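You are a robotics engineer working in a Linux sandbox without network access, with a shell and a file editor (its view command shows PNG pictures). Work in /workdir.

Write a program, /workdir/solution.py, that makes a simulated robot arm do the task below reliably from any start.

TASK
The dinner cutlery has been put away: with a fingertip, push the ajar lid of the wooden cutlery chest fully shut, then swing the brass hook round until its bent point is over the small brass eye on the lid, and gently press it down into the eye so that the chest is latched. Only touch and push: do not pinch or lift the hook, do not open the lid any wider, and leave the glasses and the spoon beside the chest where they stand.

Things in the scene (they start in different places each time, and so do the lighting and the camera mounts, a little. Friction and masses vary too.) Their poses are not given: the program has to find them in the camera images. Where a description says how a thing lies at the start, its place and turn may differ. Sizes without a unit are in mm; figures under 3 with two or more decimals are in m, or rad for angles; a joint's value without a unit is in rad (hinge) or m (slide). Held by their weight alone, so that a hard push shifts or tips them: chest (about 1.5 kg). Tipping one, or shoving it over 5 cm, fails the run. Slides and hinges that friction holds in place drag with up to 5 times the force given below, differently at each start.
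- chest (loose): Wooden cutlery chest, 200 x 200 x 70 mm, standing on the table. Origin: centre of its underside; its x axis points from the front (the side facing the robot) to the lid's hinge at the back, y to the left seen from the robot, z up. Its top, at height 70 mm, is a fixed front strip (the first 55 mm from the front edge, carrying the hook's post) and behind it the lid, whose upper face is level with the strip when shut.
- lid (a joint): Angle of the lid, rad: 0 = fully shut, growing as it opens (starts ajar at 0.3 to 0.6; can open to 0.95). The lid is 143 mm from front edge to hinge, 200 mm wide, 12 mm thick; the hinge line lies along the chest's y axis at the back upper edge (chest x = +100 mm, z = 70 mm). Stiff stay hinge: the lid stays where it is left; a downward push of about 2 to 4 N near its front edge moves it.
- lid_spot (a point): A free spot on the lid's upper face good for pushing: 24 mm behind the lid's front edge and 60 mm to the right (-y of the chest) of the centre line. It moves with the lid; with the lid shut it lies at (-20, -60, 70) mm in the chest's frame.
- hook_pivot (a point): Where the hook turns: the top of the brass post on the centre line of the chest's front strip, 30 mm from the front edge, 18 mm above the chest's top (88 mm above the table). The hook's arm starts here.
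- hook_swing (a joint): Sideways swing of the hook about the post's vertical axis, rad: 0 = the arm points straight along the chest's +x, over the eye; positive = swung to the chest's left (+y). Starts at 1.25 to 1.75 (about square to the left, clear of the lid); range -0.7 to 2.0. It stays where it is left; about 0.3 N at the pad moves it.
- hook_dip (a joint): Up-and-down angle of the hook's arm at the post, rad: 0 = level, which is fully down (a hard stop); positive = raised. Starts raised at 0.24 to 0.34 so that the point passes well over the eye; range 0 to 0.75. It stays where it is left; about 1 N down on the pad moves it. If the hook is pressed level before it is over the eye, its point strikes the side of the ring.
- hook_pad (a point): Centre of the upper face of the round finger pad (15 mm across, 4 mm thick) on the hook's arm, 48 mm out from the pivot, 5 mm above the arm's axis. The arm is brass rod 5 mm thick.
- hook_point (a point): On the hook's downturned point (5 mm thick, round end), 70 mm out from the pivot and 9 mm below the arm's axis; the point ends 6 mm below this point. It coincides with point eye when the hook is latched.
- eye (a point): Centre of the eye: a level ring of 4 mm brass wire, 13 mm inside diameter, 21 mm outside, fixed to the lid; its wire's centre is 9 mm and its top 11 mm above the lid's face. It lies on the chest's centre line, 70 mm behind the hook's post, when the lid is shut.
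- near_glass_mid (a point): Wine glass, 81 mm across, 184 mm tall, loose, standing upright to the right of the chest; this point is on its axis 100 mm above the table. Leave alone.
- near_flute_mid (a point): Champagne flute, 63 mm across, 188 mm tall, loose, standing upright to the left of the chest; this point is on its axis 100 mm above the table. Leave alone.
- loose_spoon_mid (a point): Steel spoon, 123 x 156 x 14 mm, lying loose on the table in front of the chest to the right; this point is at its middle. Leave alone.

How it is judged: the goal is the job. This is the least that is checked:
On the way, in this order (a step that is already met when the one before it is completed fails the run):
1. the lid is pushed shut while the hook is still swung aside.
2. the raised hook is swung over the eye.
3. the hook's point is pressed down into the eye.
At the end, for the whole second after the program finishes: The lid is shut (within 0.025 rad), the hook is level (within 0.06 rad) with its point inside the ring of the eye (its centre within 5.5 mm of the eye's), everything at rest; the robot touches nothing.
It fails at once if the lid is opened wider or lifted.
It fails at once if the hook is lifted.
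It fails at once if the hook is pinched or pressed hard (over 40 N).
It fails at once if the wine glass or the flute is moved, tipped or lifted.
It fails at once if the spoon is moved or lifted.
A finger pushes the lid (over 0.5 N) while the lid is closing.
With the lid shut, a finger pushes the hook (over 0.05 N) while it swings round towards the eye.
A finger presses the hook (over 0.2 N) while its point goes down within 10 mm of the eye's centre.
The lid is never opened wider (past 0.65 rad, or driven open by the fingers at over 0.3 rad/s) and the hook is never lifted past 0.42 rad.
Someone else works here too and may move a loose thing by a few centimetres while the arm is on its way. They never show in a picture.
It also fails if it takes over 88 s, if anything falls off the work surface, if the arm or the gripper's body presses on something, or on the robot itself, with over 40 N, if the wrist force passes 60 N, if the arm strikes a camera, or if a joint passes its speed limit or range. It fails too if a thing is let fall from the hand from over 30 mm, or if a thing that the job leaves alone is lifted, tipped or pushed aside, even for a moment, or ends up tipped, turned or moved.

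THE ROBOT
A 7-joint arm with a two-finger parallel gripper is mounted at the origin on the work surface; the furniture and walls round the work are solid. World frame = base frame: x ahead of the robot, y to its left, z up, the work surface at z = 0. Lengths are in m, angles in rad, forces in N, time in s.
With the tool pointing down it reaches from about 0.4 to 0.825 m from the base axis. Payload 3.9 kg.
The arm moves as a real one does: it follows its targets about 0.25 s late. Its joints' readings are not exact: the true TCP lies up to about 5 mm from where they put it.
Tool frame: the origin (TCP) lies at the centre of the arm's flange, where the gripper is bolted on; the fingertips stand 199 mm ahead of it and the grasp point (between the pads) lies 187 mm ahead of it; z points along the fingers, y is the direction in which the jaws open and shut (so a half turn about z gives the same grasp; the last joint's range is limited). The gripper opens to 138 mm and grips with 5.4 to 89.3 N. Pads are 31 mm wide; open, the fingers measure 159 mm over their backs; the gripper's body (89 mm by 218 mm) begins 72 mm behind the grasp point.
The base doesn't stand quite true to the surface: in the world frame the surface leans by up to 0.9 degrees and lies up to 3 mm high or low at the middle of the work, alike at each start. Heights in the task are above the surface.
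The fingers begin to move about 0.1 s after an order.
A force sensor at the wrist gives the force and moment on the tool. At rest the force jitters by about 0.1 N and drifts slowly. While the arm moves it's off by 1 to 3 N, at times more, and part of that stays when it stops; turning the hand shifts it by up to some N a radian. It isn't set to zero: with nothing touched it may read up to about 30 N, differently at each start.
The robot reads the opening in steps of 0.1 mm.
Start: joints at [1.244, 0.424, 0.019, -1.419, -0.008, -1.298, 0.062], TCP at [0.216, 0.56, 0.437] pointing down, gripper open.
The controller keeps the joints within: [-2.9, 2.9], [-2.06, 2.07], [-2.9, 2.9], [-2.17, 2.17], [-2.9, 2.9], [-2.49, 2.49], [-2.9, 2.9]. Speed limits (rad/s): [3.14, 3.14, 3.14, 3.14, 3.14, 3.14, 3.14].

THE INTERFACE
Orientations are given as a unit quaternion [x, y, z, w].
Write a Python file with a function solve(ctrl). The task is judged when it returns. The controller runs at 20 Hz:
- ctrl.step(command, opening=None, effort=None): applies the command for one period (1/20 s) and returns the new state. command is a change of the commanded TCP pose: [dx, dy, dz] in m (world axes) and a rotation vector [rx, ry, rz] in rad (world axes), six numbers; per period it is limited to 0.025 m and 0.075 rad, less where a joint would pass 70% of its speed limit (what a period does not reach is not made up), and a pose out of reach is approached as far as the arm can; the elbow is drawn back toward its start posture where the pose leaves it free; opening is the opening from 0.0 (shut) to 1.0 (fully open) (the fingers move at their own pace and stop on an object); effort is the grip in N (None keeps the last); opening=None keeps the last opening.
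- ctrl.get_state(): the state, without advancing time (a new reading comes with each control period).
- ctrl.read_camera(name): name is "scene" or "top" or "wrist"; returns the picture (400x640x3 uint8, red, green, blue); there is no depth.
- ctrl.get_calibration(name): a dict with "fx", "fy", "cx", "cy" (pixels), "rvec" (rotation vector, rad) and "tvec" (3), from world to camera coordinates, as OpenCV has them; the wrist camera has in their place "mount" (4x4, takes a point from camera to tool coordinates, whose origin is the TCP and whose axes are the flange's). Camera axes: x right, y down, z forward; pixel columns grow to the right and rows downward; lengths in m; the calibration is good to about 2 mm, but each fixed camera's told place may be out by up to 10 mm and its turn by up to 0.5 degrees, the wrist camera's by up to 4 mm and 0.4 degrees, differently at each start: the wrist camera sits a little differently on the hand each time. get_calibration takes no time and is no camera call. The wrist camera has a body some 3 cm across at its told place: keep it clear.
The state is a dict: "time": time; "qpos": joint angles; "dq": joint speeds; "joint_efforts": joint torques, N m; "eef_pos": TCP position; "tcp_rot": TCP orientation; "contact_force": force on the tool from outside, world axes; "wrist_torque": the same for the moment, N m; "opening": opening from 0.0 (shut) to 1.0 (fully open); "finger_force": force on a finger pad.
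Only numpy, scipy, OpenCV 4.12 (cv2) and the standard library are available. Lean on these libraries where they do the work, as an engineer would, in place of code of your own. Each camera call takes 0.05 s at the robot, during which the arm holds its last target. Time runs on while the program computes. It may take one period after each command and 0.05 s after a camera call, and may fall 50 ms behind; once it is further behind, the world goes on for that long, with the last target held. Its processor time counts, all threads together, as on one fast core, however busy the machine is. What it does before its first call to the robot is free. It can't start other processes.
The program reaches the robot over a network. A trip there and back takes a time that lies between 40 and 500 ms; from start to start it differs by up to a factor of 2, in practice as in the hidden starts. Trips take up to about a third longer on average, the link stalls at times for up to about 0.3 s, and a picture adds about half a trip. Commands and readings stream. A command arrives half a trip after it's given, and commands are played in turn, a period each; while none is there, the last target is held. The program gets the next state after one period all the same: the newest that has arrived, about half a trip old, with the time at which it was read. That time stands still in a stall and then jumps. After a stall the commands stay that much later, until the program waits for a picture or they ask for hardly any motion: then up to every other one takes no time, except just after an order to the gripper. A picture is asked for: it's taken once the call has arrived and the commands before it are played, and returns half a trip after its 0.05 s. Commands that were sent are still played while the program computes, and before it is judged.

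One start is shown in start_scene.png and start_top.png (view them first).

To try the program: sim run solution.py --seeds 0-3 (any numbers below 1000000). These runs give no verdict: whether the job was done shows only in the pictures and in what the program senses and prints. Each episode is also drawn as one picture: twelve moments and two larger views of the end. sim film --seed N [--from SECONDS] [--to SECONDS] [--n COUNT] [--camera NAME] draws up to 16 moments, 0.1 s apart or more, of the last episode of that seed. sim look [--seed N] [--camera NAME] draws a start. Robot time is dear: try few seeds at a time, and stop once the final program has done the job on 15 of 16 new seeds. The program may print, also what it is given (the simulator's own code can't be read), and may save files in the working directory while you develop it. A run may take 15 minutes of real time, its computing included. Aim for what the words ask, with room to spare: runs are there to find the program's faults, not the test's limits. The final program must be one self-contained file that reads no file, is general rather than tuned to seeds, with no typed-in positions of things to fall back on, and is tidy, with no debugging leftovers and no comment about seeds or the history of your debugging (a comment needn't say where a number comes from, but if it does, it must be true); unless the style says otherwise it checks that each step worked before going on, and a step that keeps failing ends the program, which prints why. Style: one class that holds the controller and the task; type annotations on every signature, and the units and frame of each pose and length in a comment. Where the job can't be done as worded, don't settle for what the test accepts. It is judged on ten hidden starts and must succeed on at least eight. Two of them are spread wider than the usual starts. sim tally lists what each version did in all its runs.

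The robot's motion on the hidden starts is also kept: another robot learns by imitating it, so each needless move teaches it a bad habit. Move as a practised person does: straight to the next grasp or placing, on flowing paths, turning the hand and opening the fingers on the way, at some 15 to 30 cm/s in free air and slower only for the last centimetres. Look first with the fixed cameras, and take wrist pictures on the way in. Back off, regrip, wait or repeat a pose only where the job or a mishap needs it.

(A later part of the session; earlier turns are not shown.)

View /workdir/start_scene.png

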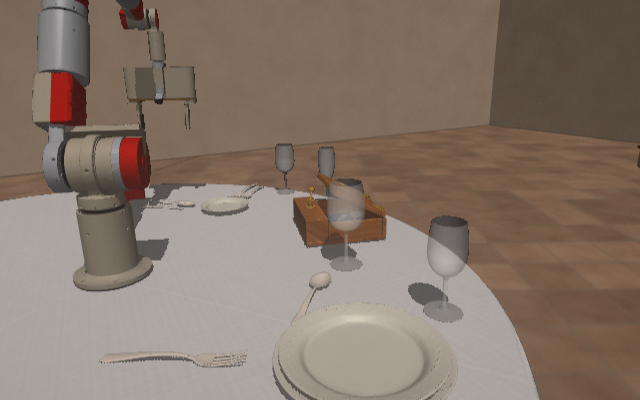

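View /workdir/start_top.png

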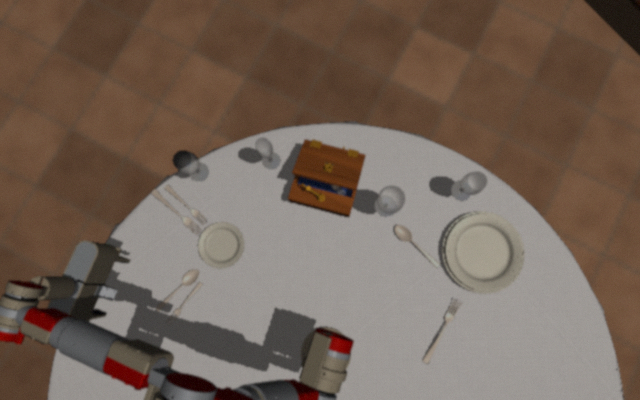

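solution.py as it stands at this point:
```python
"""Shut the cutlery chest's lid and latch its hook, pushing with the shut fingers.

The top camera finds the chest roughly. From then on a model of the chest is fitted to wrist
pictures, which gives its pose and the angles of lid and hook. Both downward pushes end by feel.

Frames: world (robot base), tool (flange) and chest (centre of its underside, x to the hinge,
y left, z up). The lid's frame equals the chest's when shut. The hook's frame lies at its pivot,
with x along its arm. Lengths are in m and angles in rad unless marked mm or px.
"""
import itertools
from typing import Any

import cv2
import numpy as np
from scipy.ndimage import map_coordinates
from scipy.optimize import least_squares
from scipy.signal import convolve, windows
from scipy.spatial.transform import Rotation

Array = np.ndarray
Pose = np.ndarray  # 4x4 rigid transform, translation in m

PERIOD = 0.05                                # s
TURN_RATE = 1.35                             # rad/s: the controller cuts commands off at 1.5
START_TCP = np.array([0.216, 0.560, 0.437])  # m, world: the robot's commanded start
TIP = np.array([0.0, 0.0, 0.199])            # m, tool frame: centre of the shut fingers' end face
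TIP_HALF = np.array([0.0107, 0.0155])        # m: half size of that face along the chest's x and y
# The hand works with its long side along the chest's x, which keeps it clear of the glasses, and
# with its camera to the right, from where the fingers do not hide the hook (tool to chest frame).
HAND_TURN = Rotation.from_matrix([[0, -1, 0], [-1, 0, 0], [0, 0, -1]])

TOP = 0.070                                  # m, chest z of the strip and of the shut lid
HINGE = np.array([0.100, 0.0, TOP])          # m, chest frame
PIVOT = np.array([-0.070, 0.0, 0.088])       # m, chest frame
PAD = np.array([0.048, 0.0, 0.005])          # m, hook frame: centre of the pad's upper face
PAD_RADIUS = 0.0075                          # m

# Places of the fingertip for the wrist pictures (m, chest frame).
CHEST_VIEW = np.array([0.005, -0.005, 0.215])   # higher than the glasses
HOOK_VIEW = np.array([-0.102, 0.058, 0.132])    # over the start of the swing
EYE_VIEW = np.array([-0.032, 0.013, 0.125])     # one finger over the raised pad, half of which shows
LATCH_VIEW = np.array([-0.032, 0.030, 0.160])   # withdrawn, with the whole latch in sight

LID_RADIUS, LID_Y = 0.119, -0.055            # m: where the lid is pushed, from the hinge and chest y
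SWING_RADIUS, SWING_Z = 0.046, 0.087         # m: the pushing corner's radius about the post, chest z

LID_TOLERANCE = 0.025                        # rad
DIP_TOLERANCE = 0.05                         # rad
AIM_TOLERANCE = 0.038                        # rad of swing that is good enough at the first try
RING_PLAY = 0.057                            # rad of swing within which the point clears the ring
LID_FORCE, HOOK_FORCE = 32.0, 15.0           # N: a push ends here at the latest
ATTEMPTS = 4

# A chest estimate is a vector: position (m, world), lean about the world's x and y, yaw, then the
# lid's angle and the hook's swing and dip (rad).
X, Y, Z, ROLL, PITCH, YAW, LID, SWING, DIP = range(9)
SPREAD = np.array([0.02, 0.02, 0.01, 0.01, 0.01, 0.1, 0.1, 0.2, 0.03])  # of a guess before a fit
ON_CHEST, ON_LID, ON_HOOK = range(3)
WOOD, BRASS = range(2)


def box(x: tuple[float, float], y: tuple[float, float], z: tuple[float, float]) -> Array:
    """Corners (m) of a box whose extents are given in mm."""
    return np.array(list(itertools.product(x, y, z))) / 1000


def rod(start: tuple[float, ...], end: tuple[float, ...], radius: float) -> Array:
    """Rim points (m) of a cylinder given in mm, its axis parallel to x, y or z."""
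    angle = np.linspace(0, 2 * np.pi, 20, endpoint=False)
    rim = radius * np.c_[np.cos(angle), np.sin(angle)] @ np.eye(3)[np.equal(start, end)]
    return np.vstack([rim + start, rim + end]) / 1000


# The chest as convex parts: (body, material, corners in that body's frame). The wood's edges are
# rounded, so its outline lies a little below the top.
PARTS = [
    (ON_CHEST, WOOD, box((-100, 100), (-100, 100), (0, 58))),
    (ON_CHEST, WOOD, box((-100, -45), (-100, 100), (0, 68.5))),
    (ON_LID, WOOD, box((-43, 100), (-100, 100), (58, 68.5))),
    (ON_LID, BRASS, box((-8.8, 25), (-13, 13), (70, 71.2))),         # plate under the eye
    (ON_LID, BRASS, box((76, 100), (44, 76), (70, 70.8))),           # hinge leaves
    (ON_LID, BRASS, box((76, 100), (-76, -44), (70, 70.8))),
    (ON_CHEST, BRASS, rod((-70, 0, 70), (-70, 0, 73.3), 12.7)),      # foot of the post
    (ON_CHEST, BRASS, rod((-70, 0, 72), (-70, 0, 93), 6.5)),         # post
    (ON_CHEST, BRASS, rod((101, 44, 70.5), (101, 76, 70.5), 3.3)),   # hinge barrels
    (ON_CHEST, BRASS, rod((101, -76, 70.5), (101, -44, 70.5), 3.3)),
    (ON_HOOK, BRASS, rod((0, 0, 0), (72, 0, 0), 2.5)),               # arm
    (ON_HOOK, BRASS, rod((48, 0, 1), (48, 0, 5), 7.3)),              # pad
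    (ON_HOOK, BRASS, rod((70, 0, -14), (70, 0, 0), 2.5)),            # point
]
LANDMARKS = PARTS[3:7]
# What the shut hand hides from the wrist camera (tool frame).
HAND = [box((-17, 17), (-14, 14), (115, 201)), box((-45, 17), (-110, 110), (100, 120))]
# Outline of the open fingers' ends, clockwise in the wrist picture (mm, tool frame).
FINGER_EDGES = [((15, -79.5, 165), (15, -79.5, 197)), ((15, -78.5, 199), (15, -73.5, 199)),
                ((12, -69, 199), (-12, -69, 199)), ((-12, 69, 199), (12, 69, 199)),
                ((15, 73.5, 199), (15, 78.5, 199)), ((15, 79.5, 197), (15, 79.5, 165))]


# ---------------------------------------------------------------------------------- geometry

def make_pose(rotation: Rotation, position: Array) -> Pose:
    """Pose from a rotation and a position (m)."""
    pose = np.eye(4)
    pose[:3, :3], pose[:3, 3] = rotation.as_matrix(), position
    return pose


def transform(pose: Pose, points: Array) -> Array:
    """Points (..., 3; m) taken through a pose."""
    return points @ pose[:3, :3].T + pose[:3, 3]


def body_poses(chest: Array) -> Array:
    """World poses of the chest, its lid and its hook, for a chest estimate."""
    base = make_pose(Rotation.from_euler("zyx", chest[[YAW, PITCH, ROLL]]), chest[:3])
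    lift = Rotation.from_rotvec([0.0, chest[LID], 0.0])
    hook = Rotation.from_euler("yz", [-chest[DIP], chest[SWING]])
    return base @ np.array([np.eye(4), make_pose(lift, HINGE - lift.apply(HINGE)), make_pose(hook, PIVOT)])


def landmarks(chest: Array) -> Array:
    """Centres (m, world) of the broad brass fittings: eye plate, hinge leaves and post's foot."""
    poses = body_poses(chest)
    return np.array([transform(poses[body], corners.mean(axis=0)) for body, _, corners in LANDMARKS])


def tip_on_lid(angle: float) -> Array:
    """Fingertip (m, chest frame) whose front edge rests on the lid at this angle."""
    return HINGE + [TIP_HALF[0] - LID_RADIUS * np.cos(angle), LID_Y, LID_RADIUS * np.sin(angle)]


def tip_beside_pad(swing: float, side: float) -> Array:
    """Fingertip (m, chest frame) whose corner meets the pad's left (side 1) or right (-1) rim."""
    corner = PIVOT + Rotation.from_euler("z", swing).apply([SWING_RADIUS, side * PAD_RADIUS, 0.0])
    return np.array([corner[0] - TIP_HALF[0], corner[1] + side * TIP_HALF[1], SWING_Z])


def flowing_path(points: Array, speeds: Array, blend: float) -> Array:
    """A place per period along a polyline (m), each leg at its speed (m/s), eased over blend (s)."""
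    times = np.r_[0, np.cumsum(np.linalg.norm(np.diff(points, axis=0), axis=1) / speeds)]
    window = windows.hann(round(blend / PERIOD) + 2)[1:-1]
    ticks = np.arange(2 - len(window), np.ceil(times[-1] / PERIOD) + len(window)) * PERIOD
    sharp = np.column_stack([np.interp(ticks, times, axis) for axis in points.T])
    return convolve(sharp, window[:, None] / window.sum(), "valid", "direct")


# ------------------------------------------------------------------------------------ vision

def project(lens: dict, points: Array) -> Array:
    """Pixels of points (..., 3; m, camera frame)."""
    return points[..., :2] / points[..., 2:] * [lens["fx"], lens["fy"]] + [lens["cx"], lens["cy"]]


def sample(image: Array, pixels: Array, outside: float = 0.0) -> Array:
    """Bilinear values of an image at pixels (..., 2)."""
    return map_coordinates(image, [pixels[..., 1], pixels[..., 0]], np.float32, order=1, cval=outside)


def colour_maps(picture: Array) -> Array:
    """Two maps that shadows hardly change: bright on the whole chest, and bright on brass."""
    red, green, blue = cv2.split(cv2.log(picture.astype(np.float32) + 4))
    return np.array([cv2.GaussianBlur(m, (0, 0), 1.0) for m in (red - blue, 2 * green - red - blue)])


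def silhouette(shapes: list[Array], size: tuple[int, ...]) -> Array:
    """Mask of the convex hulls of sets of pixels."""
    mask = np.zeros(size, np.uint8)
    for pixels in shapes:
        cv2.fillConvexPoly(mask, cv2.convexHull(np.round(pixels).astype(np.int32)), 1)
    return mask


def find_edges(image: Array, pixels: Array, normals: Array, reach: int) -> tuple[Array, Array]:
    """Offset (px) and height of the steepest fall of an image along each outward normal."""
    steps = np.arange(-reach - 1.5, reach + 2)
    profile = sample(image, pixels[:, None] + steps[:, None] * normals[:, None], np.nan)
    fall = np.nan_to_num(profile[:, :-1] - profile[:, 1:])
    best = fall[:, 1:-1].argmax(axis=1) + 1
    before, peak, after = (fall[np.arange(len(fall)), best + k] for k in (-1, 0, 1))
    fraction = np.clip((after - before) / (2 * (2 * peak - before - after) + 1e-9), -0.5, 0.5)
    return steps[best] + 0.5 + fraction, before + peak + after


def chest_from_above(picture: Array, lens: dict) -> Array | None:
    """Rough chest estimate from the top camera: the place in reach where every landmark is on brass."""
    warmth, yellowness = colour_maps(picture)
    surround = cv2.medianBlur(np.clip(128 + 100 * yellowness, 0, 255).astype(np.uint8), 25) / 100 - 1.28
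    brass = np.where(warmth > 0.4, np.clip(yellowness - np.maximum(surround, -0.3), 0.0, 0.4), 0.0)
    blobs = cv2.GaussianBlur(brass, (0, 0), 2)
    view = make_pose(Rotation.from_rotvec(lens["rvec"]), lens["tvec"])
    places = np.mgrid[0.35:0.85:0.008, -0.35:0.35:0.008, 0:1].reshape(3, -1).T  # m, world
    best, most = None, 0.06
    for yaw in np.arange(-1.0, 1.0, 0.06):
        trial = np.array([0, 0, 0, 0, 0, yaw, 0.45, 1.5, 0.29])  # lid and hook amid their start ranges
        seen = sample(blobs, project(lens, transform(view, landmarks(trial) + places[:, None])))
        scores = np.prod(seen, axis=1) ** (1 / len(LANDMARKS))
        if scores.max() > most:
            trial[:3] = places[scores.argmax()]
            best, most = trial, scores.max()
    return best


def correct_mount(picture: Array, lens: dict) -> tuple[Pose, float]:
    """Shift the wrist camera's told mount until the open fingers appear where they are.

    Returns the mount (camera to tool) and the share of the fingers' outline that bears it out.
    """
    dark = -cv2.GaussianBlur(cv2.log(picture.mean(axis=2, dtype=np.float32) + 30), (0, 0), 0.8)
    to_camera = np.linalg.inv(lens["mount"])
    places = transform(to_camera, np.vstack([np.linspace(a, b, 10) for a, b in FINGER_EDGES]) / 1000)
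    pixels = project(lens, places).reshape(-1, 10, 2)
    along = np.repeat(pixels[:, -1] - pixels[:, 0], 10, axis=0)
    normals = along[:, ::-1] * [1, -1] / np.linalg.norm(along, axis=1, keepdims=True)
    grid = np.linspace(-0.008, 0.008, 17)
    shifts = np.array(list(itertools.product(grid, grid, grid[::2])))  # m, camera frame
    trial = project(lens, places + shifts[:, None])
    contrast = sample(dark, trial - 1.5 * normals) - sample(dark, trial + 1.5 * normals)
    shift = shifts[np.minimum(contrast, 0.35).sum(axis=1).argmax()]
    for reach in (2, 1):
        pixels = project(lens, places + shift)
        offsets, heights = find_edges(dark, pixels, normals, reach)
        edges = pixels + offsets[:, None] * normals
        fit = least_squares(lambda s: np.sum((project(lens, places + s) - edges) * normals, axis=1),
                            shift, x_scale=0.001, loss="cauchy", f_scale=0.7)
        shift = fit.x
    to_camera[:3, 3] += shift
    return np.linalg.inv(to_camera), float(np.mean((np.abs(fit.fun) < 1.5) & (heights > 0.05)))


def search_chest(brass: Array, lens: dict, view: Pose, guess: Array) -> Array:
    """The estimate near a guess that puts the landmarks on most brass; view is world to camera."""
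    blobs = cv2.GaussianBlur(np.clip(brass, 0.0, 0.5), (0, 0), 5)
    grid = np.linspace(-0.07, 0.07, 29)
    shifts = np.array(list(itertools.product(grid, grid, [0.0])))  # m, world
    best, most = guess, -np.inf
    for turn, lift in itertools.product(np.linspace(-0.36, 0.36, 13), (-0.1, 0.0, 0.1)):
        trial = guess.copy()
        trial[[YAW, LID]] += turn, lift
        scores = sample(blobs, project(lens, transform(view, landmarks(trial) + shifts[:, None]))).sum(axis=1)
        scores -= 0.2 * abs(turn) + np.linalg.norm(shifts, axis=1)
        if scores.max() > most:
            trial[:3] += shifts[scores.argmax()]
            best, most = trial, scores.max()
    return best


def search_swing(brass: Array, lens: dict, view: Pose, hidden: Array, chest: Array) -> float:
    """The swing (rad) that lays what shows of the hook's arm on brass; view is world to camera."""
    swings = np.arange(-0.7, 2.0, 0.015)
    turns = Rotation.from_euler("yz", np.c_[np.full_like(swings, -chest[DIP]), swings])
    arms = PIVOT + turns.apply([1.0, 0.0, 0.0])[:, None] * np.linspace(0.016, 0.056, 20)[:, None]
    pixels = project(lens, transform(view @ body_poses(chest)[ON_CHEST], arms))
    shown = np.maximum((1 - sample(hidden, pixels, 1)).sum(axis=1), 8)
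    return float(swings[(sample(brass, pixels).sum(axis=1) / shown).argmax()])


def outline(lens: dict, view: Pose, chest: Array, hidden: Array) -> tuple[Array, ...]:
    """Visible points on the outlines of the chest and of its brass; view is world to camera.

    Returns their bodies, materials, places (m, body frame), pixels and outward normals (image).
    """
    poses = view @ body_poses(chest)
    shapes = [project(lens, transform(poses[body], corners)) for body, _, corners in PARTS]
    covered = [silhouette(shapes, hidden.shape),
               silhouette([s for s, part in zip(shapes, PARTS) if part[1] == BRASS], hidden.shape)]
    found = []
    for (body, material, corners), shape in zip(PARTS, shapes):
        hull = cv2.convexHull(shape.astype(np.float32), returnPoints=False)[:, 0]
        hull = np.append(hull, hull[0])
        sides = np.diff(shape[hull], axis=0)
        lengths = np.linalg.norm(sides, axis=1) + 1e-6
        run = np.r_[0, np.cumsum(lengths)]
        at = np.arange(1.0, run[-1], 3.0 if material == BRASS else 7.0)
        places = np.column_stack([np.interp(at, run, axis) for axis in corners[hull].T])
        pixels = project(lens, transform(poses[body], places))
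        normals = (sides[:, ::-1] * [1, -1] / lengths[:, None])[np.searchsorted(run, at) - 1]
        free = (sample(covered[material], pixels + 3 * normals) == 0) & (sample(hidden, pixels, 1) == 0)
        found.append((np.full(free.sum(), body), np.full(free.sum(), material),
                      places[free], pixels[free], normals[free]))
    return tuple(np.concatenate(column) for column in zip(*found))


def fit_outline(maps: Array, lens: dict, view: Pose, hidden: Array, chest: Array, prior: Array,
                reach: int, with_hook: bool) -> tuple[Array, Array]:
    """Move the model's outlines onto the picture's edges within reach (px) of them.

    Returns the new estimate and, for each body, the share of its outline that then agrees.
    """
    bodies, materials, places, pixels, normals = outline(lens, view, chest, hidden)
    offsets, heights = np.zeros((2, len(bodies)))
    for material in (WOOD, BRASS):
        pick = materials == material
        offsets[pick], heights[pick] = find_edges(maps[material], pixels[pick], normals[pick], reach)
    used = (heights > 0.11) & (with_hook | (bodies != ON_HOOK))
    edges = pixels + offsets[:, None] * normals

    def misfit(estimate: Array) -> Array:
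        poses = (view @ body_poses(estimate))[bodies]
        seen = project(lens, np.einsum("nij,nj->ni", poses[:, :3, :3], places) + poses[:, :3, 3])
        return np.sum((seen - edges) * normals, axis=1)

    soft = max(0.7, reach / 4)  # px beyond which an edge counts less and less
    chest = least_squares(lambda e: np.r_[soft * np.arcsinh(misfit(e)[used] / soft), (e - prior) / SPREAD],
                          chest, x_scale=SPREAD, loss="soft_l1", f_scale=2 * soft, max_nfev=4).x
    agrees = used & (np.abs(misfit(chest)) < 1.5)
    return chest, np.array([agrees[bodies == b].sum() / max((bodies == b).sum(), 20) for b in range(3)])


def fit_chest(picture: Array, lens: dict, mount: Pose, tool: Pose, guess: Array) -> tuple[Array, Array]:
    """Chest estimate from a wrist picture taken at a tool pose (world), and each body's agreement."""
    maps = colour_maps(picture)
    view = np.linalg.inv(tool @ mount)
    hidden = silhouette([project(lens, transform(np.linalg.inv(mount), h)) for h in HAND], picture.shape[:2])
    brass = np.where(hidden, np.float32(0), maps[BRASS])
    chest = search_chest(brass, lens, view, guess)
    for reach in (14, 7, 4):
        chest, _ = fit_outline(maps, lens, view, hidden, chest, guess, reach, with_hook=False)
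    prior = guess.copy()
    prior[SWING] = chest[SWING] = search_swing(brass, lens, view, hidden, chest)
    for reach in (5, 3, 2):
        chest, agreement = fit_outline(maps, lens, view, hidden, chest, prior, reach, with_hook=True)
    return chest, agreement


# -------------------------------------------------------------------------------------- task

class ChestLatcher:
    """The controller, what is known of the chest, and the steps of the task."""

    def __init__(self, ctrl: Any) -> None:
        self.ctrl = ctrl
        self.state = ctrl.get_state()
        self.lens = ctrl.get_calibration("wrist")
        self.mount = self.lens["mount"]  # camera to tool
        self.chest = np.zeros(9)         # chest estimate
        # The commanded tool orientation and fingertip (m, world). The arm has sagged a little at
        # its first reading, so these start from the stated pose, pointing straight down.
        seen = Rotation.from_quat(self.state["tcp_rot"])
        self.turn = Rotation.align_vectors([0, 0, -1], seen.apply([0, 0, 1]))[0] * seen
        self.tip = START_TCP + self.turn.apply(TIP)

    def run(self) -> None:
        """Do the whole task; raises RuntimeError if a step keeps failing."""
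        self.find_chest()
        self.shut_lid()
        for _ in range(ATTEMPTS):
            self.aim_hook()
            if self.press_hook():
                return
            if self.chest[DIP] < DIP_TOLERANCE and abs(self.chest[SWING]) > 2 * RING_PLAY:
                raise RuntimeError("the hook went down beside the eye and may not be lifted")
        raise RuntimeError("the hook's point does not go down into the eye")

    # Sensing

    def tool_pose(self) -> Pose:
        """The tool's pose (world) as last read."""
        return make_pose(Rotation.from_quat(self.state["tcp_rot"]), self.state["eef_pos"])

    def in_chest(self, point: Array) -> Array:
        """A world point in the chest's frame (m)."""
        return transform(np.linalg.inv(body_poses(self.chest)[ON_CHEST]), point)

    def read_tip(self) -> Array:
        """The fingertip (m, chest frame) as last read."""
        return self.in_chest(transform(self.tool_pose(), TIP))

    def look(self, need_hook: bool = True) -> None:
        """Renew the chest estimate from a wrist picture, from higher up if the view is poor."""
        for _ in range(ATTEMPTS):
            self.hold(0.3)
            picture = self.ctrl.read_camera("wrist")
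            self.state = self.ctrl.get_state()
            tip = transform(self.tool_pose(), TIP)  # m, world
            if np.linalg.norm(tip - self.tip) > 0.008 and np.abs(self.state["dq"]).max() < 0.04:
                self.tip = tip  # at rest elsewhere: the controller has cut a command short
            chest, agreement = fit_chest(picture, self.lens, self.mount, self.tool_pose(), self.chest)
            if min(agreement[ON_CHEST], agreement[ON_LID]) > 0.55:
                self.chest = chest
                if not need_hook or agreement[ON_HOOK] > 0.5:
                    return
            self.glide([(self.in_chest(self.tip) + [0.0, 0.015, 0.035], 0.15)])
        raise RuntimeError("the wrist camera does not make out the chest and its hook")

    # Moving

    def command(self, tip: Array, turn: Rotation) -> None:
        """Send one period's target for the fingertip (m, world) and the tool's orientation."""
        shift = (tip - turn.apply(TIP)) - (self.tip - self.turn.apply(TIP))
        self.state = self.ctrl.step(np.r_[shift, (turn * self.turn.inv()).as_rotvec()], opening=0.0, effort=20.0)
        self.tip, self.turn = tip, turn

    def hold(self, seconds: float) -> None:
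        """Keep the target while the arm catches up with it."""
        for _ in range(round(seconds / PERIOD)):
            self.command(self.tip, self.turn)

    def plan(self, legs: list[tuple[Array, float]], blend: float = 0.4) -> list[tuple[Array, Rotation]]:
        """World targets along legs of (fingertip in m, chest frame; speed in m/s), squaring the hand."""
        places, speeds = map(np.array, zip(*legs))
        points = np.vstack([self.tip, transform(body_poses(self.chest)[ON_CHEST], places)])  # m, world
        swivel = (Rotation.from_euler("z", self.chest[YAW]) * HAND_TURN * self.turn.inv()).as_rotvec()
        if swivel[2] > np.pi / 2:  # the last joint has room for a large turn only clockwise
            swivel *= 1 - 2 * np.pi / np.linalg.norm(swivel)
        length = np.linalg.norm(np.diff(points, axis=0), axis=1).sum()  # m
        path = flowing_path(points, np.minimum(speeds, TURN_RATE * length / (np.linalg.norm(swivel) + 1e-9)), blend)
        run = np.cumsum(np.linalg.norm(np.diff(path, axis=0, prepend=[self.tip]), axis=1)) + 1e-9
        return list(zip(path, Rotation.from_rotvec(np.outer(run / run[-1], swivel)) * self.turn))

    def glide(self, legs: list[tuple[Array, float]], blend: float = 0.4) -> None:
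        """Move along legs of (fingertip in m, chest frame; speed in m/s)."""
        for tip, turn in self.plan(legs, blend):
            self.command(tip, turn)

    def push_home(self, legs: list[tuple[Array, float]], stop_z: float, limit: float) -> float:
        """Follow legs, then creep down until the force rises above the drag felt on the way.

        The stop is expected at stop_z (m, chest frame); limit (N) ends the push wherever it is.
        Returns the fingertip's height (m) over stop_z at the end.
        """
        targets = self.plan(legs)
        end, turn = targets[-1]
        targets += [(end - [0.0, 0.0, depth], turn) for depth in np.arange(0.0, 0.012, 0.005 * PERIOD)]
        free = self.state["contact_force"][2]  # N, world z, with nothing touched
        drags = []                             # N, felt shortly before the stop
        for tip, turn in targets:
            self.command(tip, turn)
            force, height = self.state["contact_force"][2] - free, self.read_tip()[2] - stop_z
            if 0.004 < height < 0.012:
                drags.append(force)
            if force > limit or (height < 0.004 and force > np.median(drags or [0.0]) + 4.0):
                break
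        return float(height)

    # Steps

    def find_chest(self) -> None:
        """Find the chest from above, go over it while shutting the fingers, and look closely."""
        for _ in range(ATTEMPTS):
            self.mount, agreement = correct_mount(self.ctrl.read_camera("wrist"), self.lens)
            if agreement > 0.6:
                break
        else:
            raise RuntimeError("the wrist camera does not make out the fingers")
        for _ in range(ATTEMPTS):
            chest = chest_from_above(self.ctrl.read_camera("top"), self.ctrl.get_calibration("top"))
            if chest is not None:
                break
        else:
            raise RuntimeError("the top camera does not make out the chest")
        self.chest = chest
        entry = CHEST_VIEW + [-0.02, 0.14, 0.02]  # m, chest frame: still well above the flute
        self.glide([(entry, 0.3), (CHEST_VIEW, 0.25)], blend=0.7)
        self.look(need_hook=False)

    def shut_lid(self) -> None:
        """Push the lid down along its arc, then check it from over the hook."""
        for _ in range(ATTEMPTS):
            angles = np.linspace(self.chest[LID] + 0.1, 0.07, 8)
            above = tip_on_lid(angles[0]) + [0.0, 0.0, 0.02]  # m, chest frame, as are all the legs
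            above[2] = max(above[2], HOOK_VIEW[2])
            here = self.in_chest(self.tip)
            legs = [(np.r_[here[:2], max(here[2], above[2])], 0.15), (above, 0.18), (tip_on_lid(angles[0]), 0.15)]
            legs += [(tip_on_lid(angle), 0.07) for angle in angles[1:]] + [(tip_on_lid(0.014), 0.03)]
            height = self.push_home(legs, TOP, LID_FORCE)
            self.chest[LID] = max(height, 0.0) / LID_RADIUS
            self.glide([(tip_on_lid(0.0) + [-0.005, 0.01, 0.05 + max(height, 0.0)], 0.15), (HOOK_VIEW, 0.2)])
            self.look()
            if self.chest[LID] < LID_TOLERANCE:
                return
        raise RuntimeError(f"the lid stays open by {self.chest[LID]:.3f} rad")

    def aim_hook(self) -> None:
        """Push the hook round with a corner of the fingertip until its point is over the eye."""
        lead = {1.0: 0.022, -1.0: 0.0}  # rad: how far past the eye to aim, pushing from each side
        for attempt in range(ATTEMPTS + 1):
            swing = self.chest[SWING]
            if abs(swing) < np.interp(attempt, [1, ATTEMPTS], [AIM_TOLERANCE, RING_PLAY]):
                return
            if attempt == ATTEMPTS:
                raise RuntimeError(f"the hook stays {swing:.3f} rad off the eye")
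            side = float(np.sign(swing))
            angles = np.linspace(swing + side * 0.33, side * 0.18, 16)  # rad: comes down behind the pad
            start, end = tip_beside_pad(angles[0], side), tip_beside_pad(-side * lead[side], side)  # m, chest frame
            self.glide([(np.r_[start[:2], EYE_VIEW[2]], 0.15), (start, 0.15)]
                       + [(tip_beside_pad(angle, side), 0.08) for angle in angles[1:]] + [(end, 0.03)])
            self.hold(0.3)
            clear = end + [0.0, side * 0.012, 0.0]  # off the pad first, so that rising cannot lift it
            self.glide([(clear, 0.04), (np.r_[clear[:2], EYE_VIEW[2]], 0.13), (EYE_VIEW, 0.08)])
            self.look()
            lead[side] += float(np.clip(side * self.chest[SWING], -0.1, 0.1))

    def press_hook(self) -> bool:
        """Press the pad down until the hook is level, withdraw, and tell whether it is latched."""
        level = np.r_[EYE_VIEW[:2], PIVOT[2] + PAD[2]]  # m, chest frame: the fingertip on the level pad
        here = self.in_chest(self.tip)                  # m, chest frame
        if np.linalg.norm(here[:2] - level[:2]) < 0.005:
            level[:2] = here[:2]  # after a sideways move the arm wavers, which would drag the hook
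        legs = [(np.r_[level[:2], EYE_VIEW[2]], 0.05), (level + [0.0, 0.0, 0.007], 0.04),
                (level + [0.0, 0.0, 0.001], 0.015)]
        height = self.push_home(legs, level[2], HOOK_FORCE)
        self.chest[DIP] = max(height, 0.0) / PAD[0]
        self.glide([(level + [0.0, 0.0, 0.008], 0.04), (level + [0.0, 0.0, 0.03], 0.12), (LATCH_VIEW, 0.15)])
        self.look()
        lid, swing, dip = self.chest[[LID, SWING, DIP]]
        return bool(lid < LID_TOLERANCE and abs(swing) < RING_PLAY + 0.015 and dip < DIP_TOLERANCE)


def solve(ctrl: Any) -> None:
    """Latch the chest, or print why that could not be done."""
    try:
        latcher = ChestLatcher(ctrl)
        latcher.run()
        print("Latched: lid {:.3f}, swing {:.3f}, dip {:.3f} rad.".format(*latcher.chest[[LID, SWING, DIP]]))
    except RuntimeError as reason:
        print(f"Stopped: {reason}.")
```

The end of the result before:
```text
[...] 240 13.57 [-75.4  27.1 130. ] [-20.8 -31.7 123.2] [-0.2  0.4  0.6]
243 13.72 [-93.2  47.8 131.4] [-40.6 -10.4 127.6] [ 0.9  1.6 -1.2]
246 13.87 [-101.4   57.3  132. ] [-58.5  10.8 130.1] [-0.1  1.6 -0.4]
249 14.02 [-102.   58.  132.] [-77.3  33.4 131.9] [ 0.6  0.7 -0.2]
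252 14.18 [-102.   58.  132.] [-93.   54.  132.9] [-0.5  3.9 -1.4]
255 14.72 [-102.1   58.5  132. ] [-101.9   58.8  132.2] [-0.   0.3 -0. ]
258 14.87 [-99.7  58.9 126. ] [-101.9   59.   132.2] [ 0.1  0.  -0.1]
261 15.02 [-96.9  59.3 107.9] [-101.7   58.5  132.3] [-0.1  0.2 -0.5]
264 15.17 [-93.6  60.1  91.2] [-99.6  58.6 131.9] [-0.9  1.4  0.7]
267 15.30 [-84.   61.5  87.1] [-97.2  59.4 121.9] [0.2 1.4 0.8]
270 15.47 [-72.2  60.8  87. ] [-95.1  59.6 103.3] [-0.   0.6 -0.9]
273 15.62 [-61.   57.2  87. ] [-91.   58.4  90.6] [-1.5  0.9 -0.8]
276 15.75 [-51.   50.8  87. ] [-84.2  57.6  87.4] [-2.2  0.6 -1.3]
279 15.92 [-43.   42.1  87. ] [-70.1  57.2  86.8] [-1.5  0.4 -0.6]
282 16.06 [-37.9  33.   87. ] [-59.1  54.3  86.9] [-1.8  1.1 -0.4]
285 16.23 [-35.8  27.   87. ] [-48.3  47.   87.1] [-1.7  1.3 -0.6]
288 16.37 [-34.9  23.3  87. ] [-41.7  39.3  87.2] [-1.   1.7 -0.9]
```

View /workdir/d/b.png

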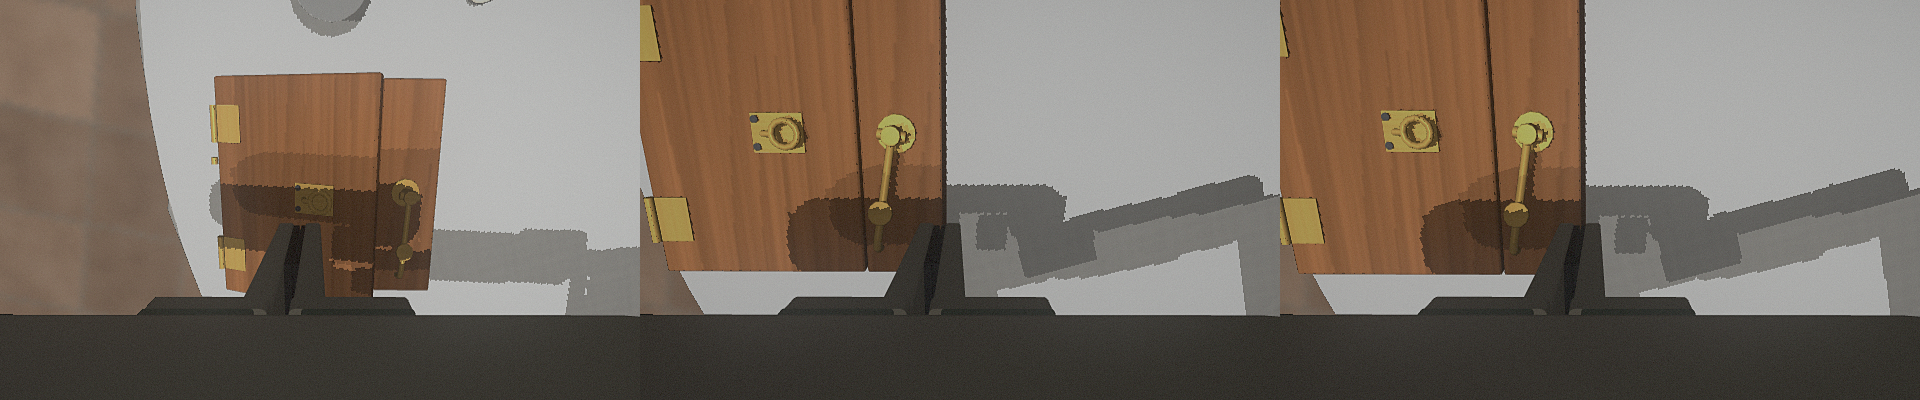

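```bash
cd /workdir; cat > t7.py <<'E'
import solution as S
from solution import *
import pickle
np.set_printoptions(precision=1,suppress=True,linewidth=170)
pic,lens,M,tool,g,c,q,n=pickle.load(open('d/r_6363480078.pkl','rb'))['fits'][1]
f=S.fit_outline
def fo(*a,**k):
    r=f(*a,**k);print(a[4]*1e3,'->',r[0]*1e3,r[1]*100);return r
S.fit_outline=fo;print(g*1e3);c,_=fit_chest(pic,lens,M,tool,g)
hid=silhouette([project(lens,transform(np.linalg.inv(M),h)) for h in HAND],pic.shape[:2]);view=np.linalg.inv(tool@M)
o=cv2.resize((255*(pic[:,:,::-1]/255.)**.7).astype(np.uint8),None,fx=4,fy=4,interpolation=cv2.INTER_CUBIC)
for p in outline(lens,view,c,hid)[3]: cv2.circle(o,tuple(np.round(p*4+1.5).astype(int)),2,(0,255,0),-1)
cv2.imwrite('d/a.png',o[:1150,:1350])
E
python3 t7.py
```

View /workdir/d/a.png

```text
[ 553.  -102.1   -0.8    1.6   -5.5 -286.3   10.2 1454.3  272.7]
[ 553.   -97.1   -0.8    1.6   -5.5 -286.3  -89.8 1454.3  272.7] -> [ 557.5 -101.8   -4.9    6.4  -36.9 -283.2   25.6 1454.3  272.7] [72.7 77.9  0. ]
[ 557.5 -101.8   -4.9    6.4  -36.9 -283.2   25.6 1454.3  272.7] -> [ 557.5 -102.5   -5.2   -7.3  -44.6 -287.3   30.9 1454.3  272.7] [89.8 96.5  0. ]
[ 557.5 -102.5   -5.2   -7.3  -44.6 -287.3   30.9 1454.3  272.7] -> [ 557.6 -102.6   -5.3   -8.1  -45.7 -287.6   33.5 1454.3  272.7] [88.9 97.1  0. ]
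[ 557.6 -102.6   -5.3   -8.1  -45.7 -287.6   33.5 1385.   272.7] -> [ 557.4 -102.4   -4.9   -6.9  -39.3 -287.9   24.4 1428.6  262. ] [87.5 97.1 74.7]
[ 557.4 -102.4   -4.9   -6.9  -39.3 -287.9   24.4 1428.6  262. ] -> [ 557.6 -102.4   -5.1   -7.2  -40.7 -288.    26.  1429.   277.6] [90.6 97.1 74.1]
[ 557.6 -102.4   -5.1   -7.2  -40.7 -288.    26.  1429.   277.6] -> [ 557.6 -102.4   -5.2   -7.1  -41.1 -288.    26.6 1427.6  271. ] [94.5 97.1 74.4]
```

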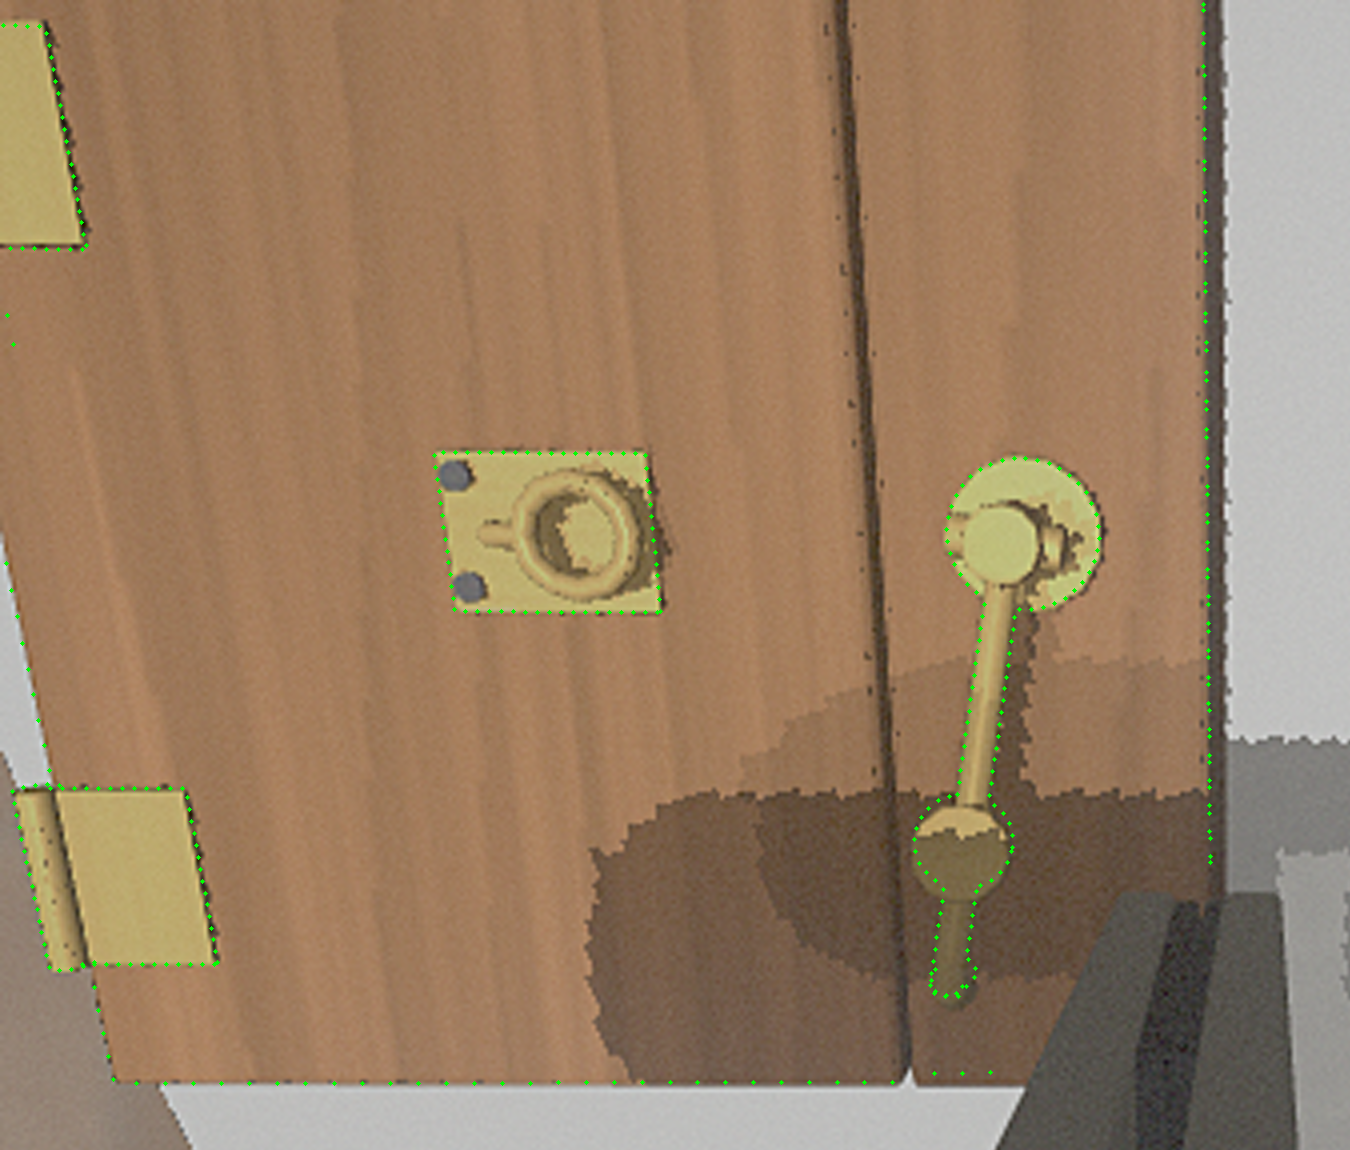

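```bash
cd /workdir; cp solution.py sol_old.py; python3 - <<'E'
s=open('solution.py').read()
def rep(a,b):
    global s
    assert s.count(a)==1,a
    s=s.replace(a,b)
rep('''(sample(hidden, pixels, 1) == 0)
''','''(sample(hidden, pixels, 1) == 0)
        if material == WOOD:  # a side seen at a grazing angle may lose its colour, so leave its foot out
            free &= places[:, 2] > 0.05
''')
rep('''            if force > limit or (height < 0.004 and force > np.median(drags or [0.0]) + 4.0):
                break
''','''            blocked = force > min(limit, min(drags, default=limit) + 14.0)
            if blocked or (height < 0.004 and force > np.median(drags or [0.0]) + 4.0):
                break
''')
rep("limit (N) ends the push wherever it is.","limit (N) or an early block ends the push too.")
open('solution.py','w').write(s)
E
cat > t8.py <<'E'
import solution,sol_old,numpy as np,pickle,glob
np.set_printoptions(precision=1,suppress=True,linewidth=170)
RR=[pickle.load(open(f,'rb')) for f in sorted(glob.glob('d/r_*'))];RR=[r for r in RR if len(r['fits'])>3]
rng=np.random.default_rng(0);out={}
for S in (sol_old,solution):
    E=[];L=[];Q=[];A=[]
    for r in RR:
        C=[]
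        for pic,lens,M,tool,g,c,q,n in r['fits']:
            g=g.copy()
            if C: g[:6]=C[-1][:6]
            c,q=S.fit_chest(pic,lens,M,tool,g);C.append(c);Q.append(q)
        C=np.array(C);E+=list(C[:,:6]-np.median(C[:,:6],0));L+=list(C[1:,6]);A+=list(C[1:])
    out[S]=np.array(A)
    print(S.__name__,'sd',np.std(E,0)*1e3,'max',np.abs(E).max(0)*1e3,'lid',np.min(L)*1e3,np.max(L)*1e3,'agree',np.min(Q,0)*100)
print('new-old',np.median(out[solution]-out[sol_old],0)*1e3,np.percentile(np.abs(out[solution]-out[sol_old]),95,0)*1e3)
bad=0;n=0
for r in RR:
    for pic,lens,M,tool,g,c,q,_ in r['fits'][:2]:
        c0=solution.fit_chest(pic,lens,M,tool,g)[0]
        for k in range(4):
            h=g.copy();h[:2]=c0[:2]+rng.uniform(-.045,.045,2);h[5]=c0[5]+rng.uniform(-.25,.25)
            c,q=solution.fit_chest(pic,lens,M,tool,h);n+=1
            if np.abs(c-c0)[:3].max()>.0015 or abs(c[6]-c0[6])>.012: bad+=1;print((c-c0)*1e3,q*100)
print(bad,'of',n)
E
OMP_NUM_THREADS=1 python3 t8.py
```

```text
sol_old sd [0.9 0.9 0.9 2.1 5.3 2. ] max [ 4.   2.8  4.5  8.3 33.2  5.2] lid -4.382465299106385 26.59624584629653 agree [79.9 92.3 74.4]
solution sd [0.6 0.9 0.6 1.8 1.5 2. ] max [2.5 2.9 2.7 4.5 5.1 5.3] lid -3.9568596916770873 7.663987952979459 agree [79.9 92.3 92.1]
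new-old [ 0.  -0.  -0.  -0.  -0.1 -0.   0.1  0.  -0. ] [0.6 0.2 0.7 1.5 4.6 0.5 3.3 1.6 8.7]
0 of 136
```

```bash
cd /workdir; sim run solution.py --seeds 1011,2000-2015 | grep -v -e drawn -e printed | paste - - - | sed 's/peaks ([^)]*)//'; python3 -c "
import cv2,glob,numpy as np
o=[]
for s in range(2000,2016):
    im=cv2.imread(sorted(glob.glob(f'pics/film_*_{s}.png'))[0])
    o.append(cv2.resize(im[810:930,180:420],None,fx=2,fy=2,interpolation=cv2.INTER_CUBIC))
cv2.imwrite('d/a.png',np.vstack([np.hstack(o[i*4:i*4+4]) for i in range(4)]))"; sim tally solution.py; cp $(sim film --seed 2003 --from 2 --to 18 --n 16 | awk '{print $2}') d/b.png
```

View /workdir/d/a.png

View /workdir/d/b.png

```text
seed 1011: ran (19.03 s, 0.15 s of it while the program computed)	  : {'wrist_N': 28.93, 'joint_speed': 0.18}	    Latched: lid 0.001, swing 0.005, dip -0.004 rad.
seed 2000: ran (19.36 s, 0.35 s of it while the program computed)	  : {'wrist_N': 27.04, 'joint_speed': 0.2}	    Latched: lid -0.000, swing 0.010, dip -0.003 rad.
seed 2001: ran (18.2 s, 0.28 s of it while the program computed)	  : {'wrist_N': 24.8, 'joint_speed': 0.16}	    Latched: lid -0.001, swing -0.011, dip 0.002 rad.
seed 2002: ran (18.45 s, 0.34 s of it while the program computed)	  : {'wrist_N': 25.56, 'joint_speed': 0.26}	    Latched: lid -0.002, swing -0.050, dip 0.015 rad.
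seed 2003: ran (18.01 s, 0.31 s of it while the program computed)	  : {'wrist_N': 26.11, 'joint_speed': 0.18}	    Latched: lid 0.002, swing -0.032, dip -0.003 rad.
seed 2004: ran (18.81 s, 0.3 s of it while the program computed)	  : {'wrist_N': 27.96, 'joint_speed': 0.2}	    Latched: lid -0.002, swing 0.013, dip 0.007 rad.
seed 2005: ran (17.84 s, 0.31 s of it while the program computed)	  : {'wrist_N': 24.97, 'joint_speed': 0.2}	    Latched: lid -0.000, swing -0.003, dip -0.006 rad.
seed 2006: ran (19.02 s, 0.41 s of it while the program computed)	  : {'wrist_N': 28.1, 'joint_speed': 0.23}	    Latched: lid 0.001, swing -0.000, dip 0.006 rad.
seed 2007: ran (18.18 s, 0.33 s of it while the program computed)	  : {'wrist_N': 26.27, 'joint_speed': 0.22}	    Latched: lid -0.001, swing -0.011, dip 0.005 rad.
seed 2008: ran (19.03 s, 0.37 s of it while the program computed)	  : {'wrist_N': 24.59, 'joint_speed': 0.26}	    Latched: lid -0.002, swing -0.003, dip 0.005 rad.
seed 2009: ran (18.43 s, 0.31 s of it while the program computed)	  : {'wrist_N': 28.72, 'joint_speed': 0.24}	    Latched: lid -0.000, swing 0.010, dip 0.004 rad.
seed 2010: ran (18.43 s, 0.38 s of it while the program computed)	  : {'wrist_N': 24.29, 'joint_speed': 0.24}	    Latched: lid 0.000, swing 0.002, dip -0.002 rad.
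seed 2011: ran (18.54 s, 0.38 s of it while the program computed)	  : {'wrist_N': 30.52, 'joint_speed': 0.2}	    Latched: lid -0.000, swing 0.002, dip -0.004 rad.
seed 2012: ran (19.21 s, 0.38 s of it while the program computed)	  : {'wrist_N': 29.87, 'joint_speed': 0.2}	    Latched: lid -0.001, swing -0.008, dip 0.001 rad.
seed 2013: ran (17.82 s, 0.07 s of it while the program computed)	  : {'wrist_N': 24.24, 'joint_speed': 0.18}	    Latched: lid -0.002, swing 0.008, dip 0.004 rad.
seed 2014: ran (19.23 s, 0.36 s of it while the program computed)	  : {'wrist_N': 26.57, 'joint_speed': 0.19}	    Latched: lid -0.001, swing -0.001, dip -0.003 rad.
seed 2015: ran (17.87 s, 0.28 s of it while the program computed)	  : {'wrist_N': 25.79, 'joint_speed': 0.16}	    Latched: lid 0.000, swing -0.043, dip 0.002 rad.
17 run		
version 1, probe0.py: 2 runs, on seeds 0-1; peak wrist force 1 N, highest fall 0 mm, largest shift of a thing to be left alone 0 mm
version 2, probe1.py: 2 runs, on seeds 0-1; peak wrist force 36 N, highest fall 0 mm, largest shift of a thing to be left alone 0 mm
version 3, dev.py: 2 runs, on seeds 0-1; peak wrist force 29 N, highest fall 0 mm, largest shift of a thing to be left alone 0 mm
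version 4, dev.py: 4 runs, on seeds 11,20,25,41; peak wrist force 27 N, highest fall 0 mm, largest shift of a thing to be left alone 1 mm
version 5, dev.py: 4 runs, on seeds 41,79,106,111; peak wrist force 28 N, highest fall 0 mm, largest shift of a thing to be left alone 0 mm
version 6, dev.py: 4 runs, on seeds 2-4,79; peak wrist force 26 N, highest fall 0 mm, largest shift of a thing to be left alone 0 mm
version 7, devA.py: 1 runs, on seeds 5; peak wrist force 24 N, highest fall 0 mm, largest shift of a thing to be left alone 0 mm
version 8, devB.py: 1 runs, on seeds 6; peak wrist force 24 N, highest fall 0 mm, largest shift of a thing to be left alone 0 mm
version 9, solution.py: 16 runs, on seeds 1000-1015; peak wrist force 40 N, highest fall 0 mm, largest shift of a thing to be left alone 0 mm
version 10, dev.py: 2 runs, on seeds 1001,1011; peak wrist force 40 N, highest fall 0 mm, largest shift of a thing to be left alone 0 mm
version 11, solution.py as it stands: 17 runs, on seeds 1011,2000-2015; peak wrist force 30 N, highest fall 0 mm, largest shift of a thing to be left alone 0 mm
```

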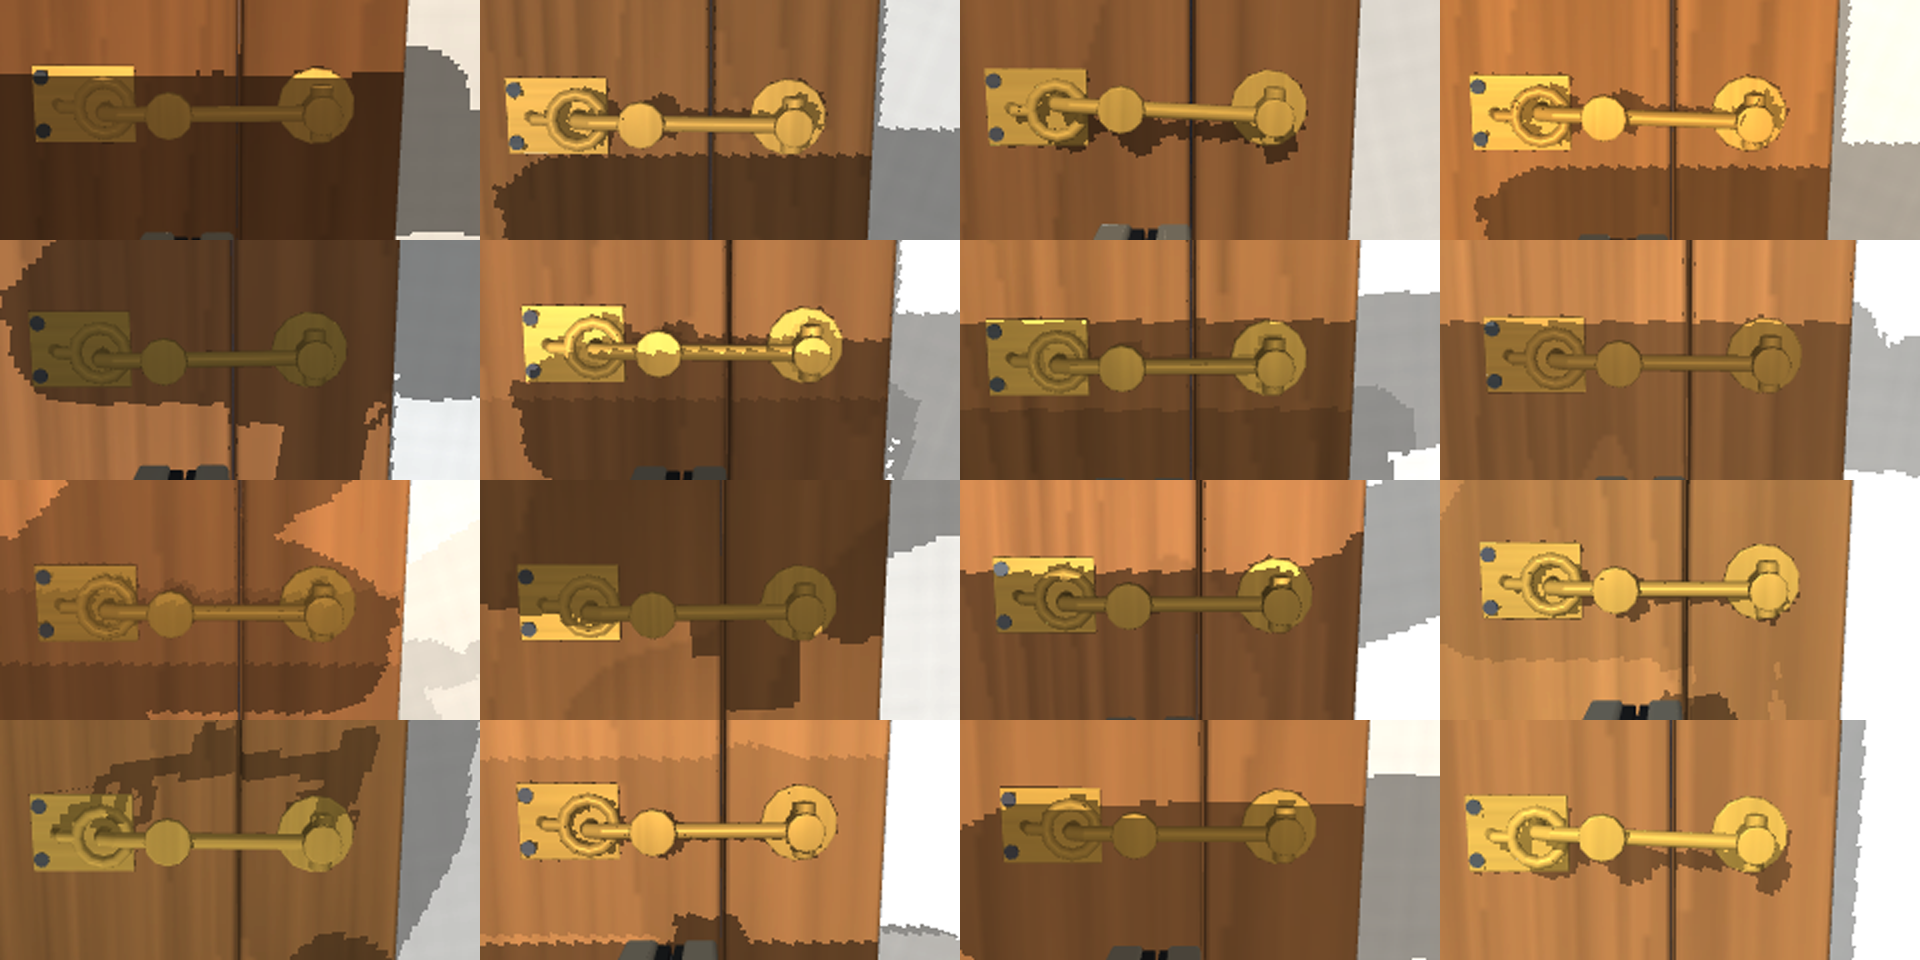

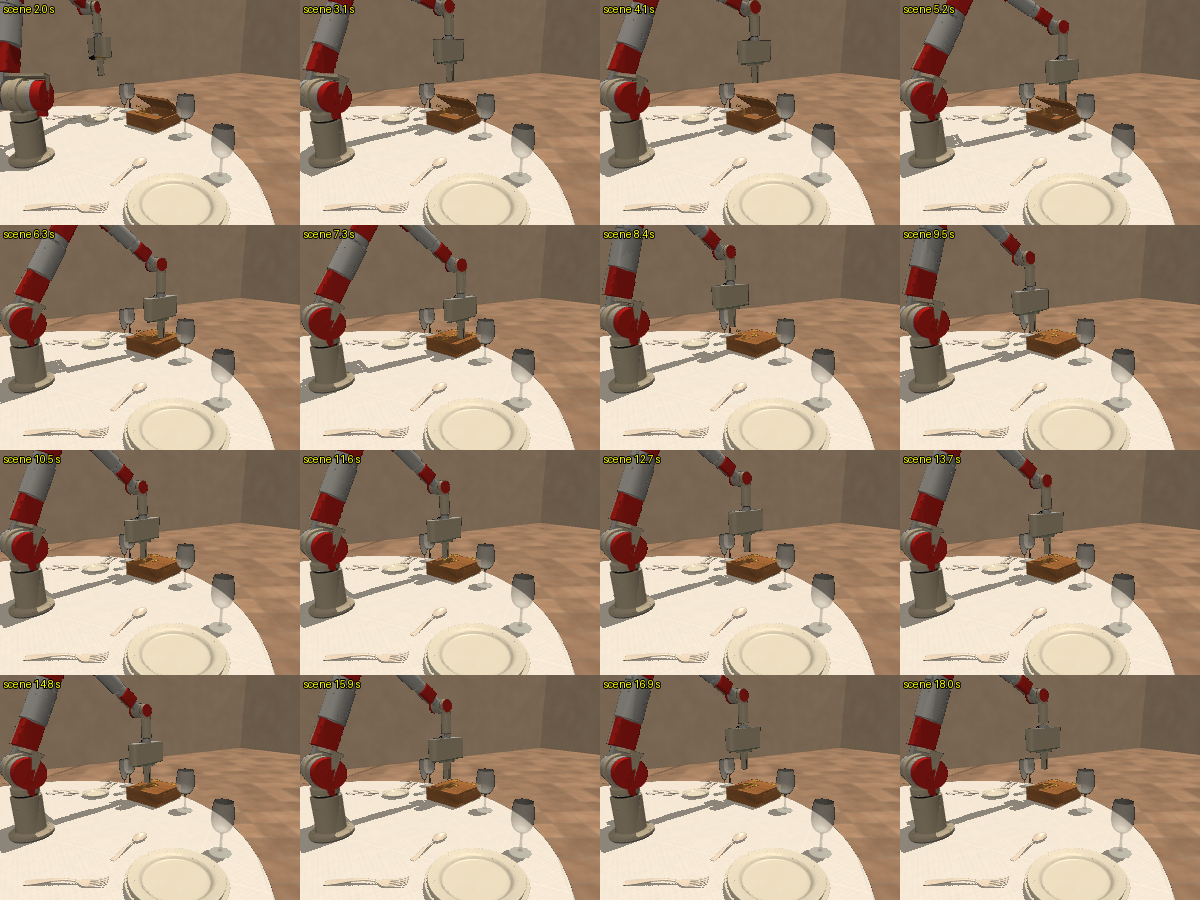

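```bash
cd /workdir; mkdir -p dev && mv probe?.py dev?.py dev.py devtail.py t?.py vis.py show.py bundle.py sol_old.py d dev/; rm -rf __pycache__; ls; grep -nE "open\(|pickle|seed|debug" solution.py; wc -l solution.py
```

```text
dev
pics
solution.py
start_scene.png
start_top.png
520 solution.py
```

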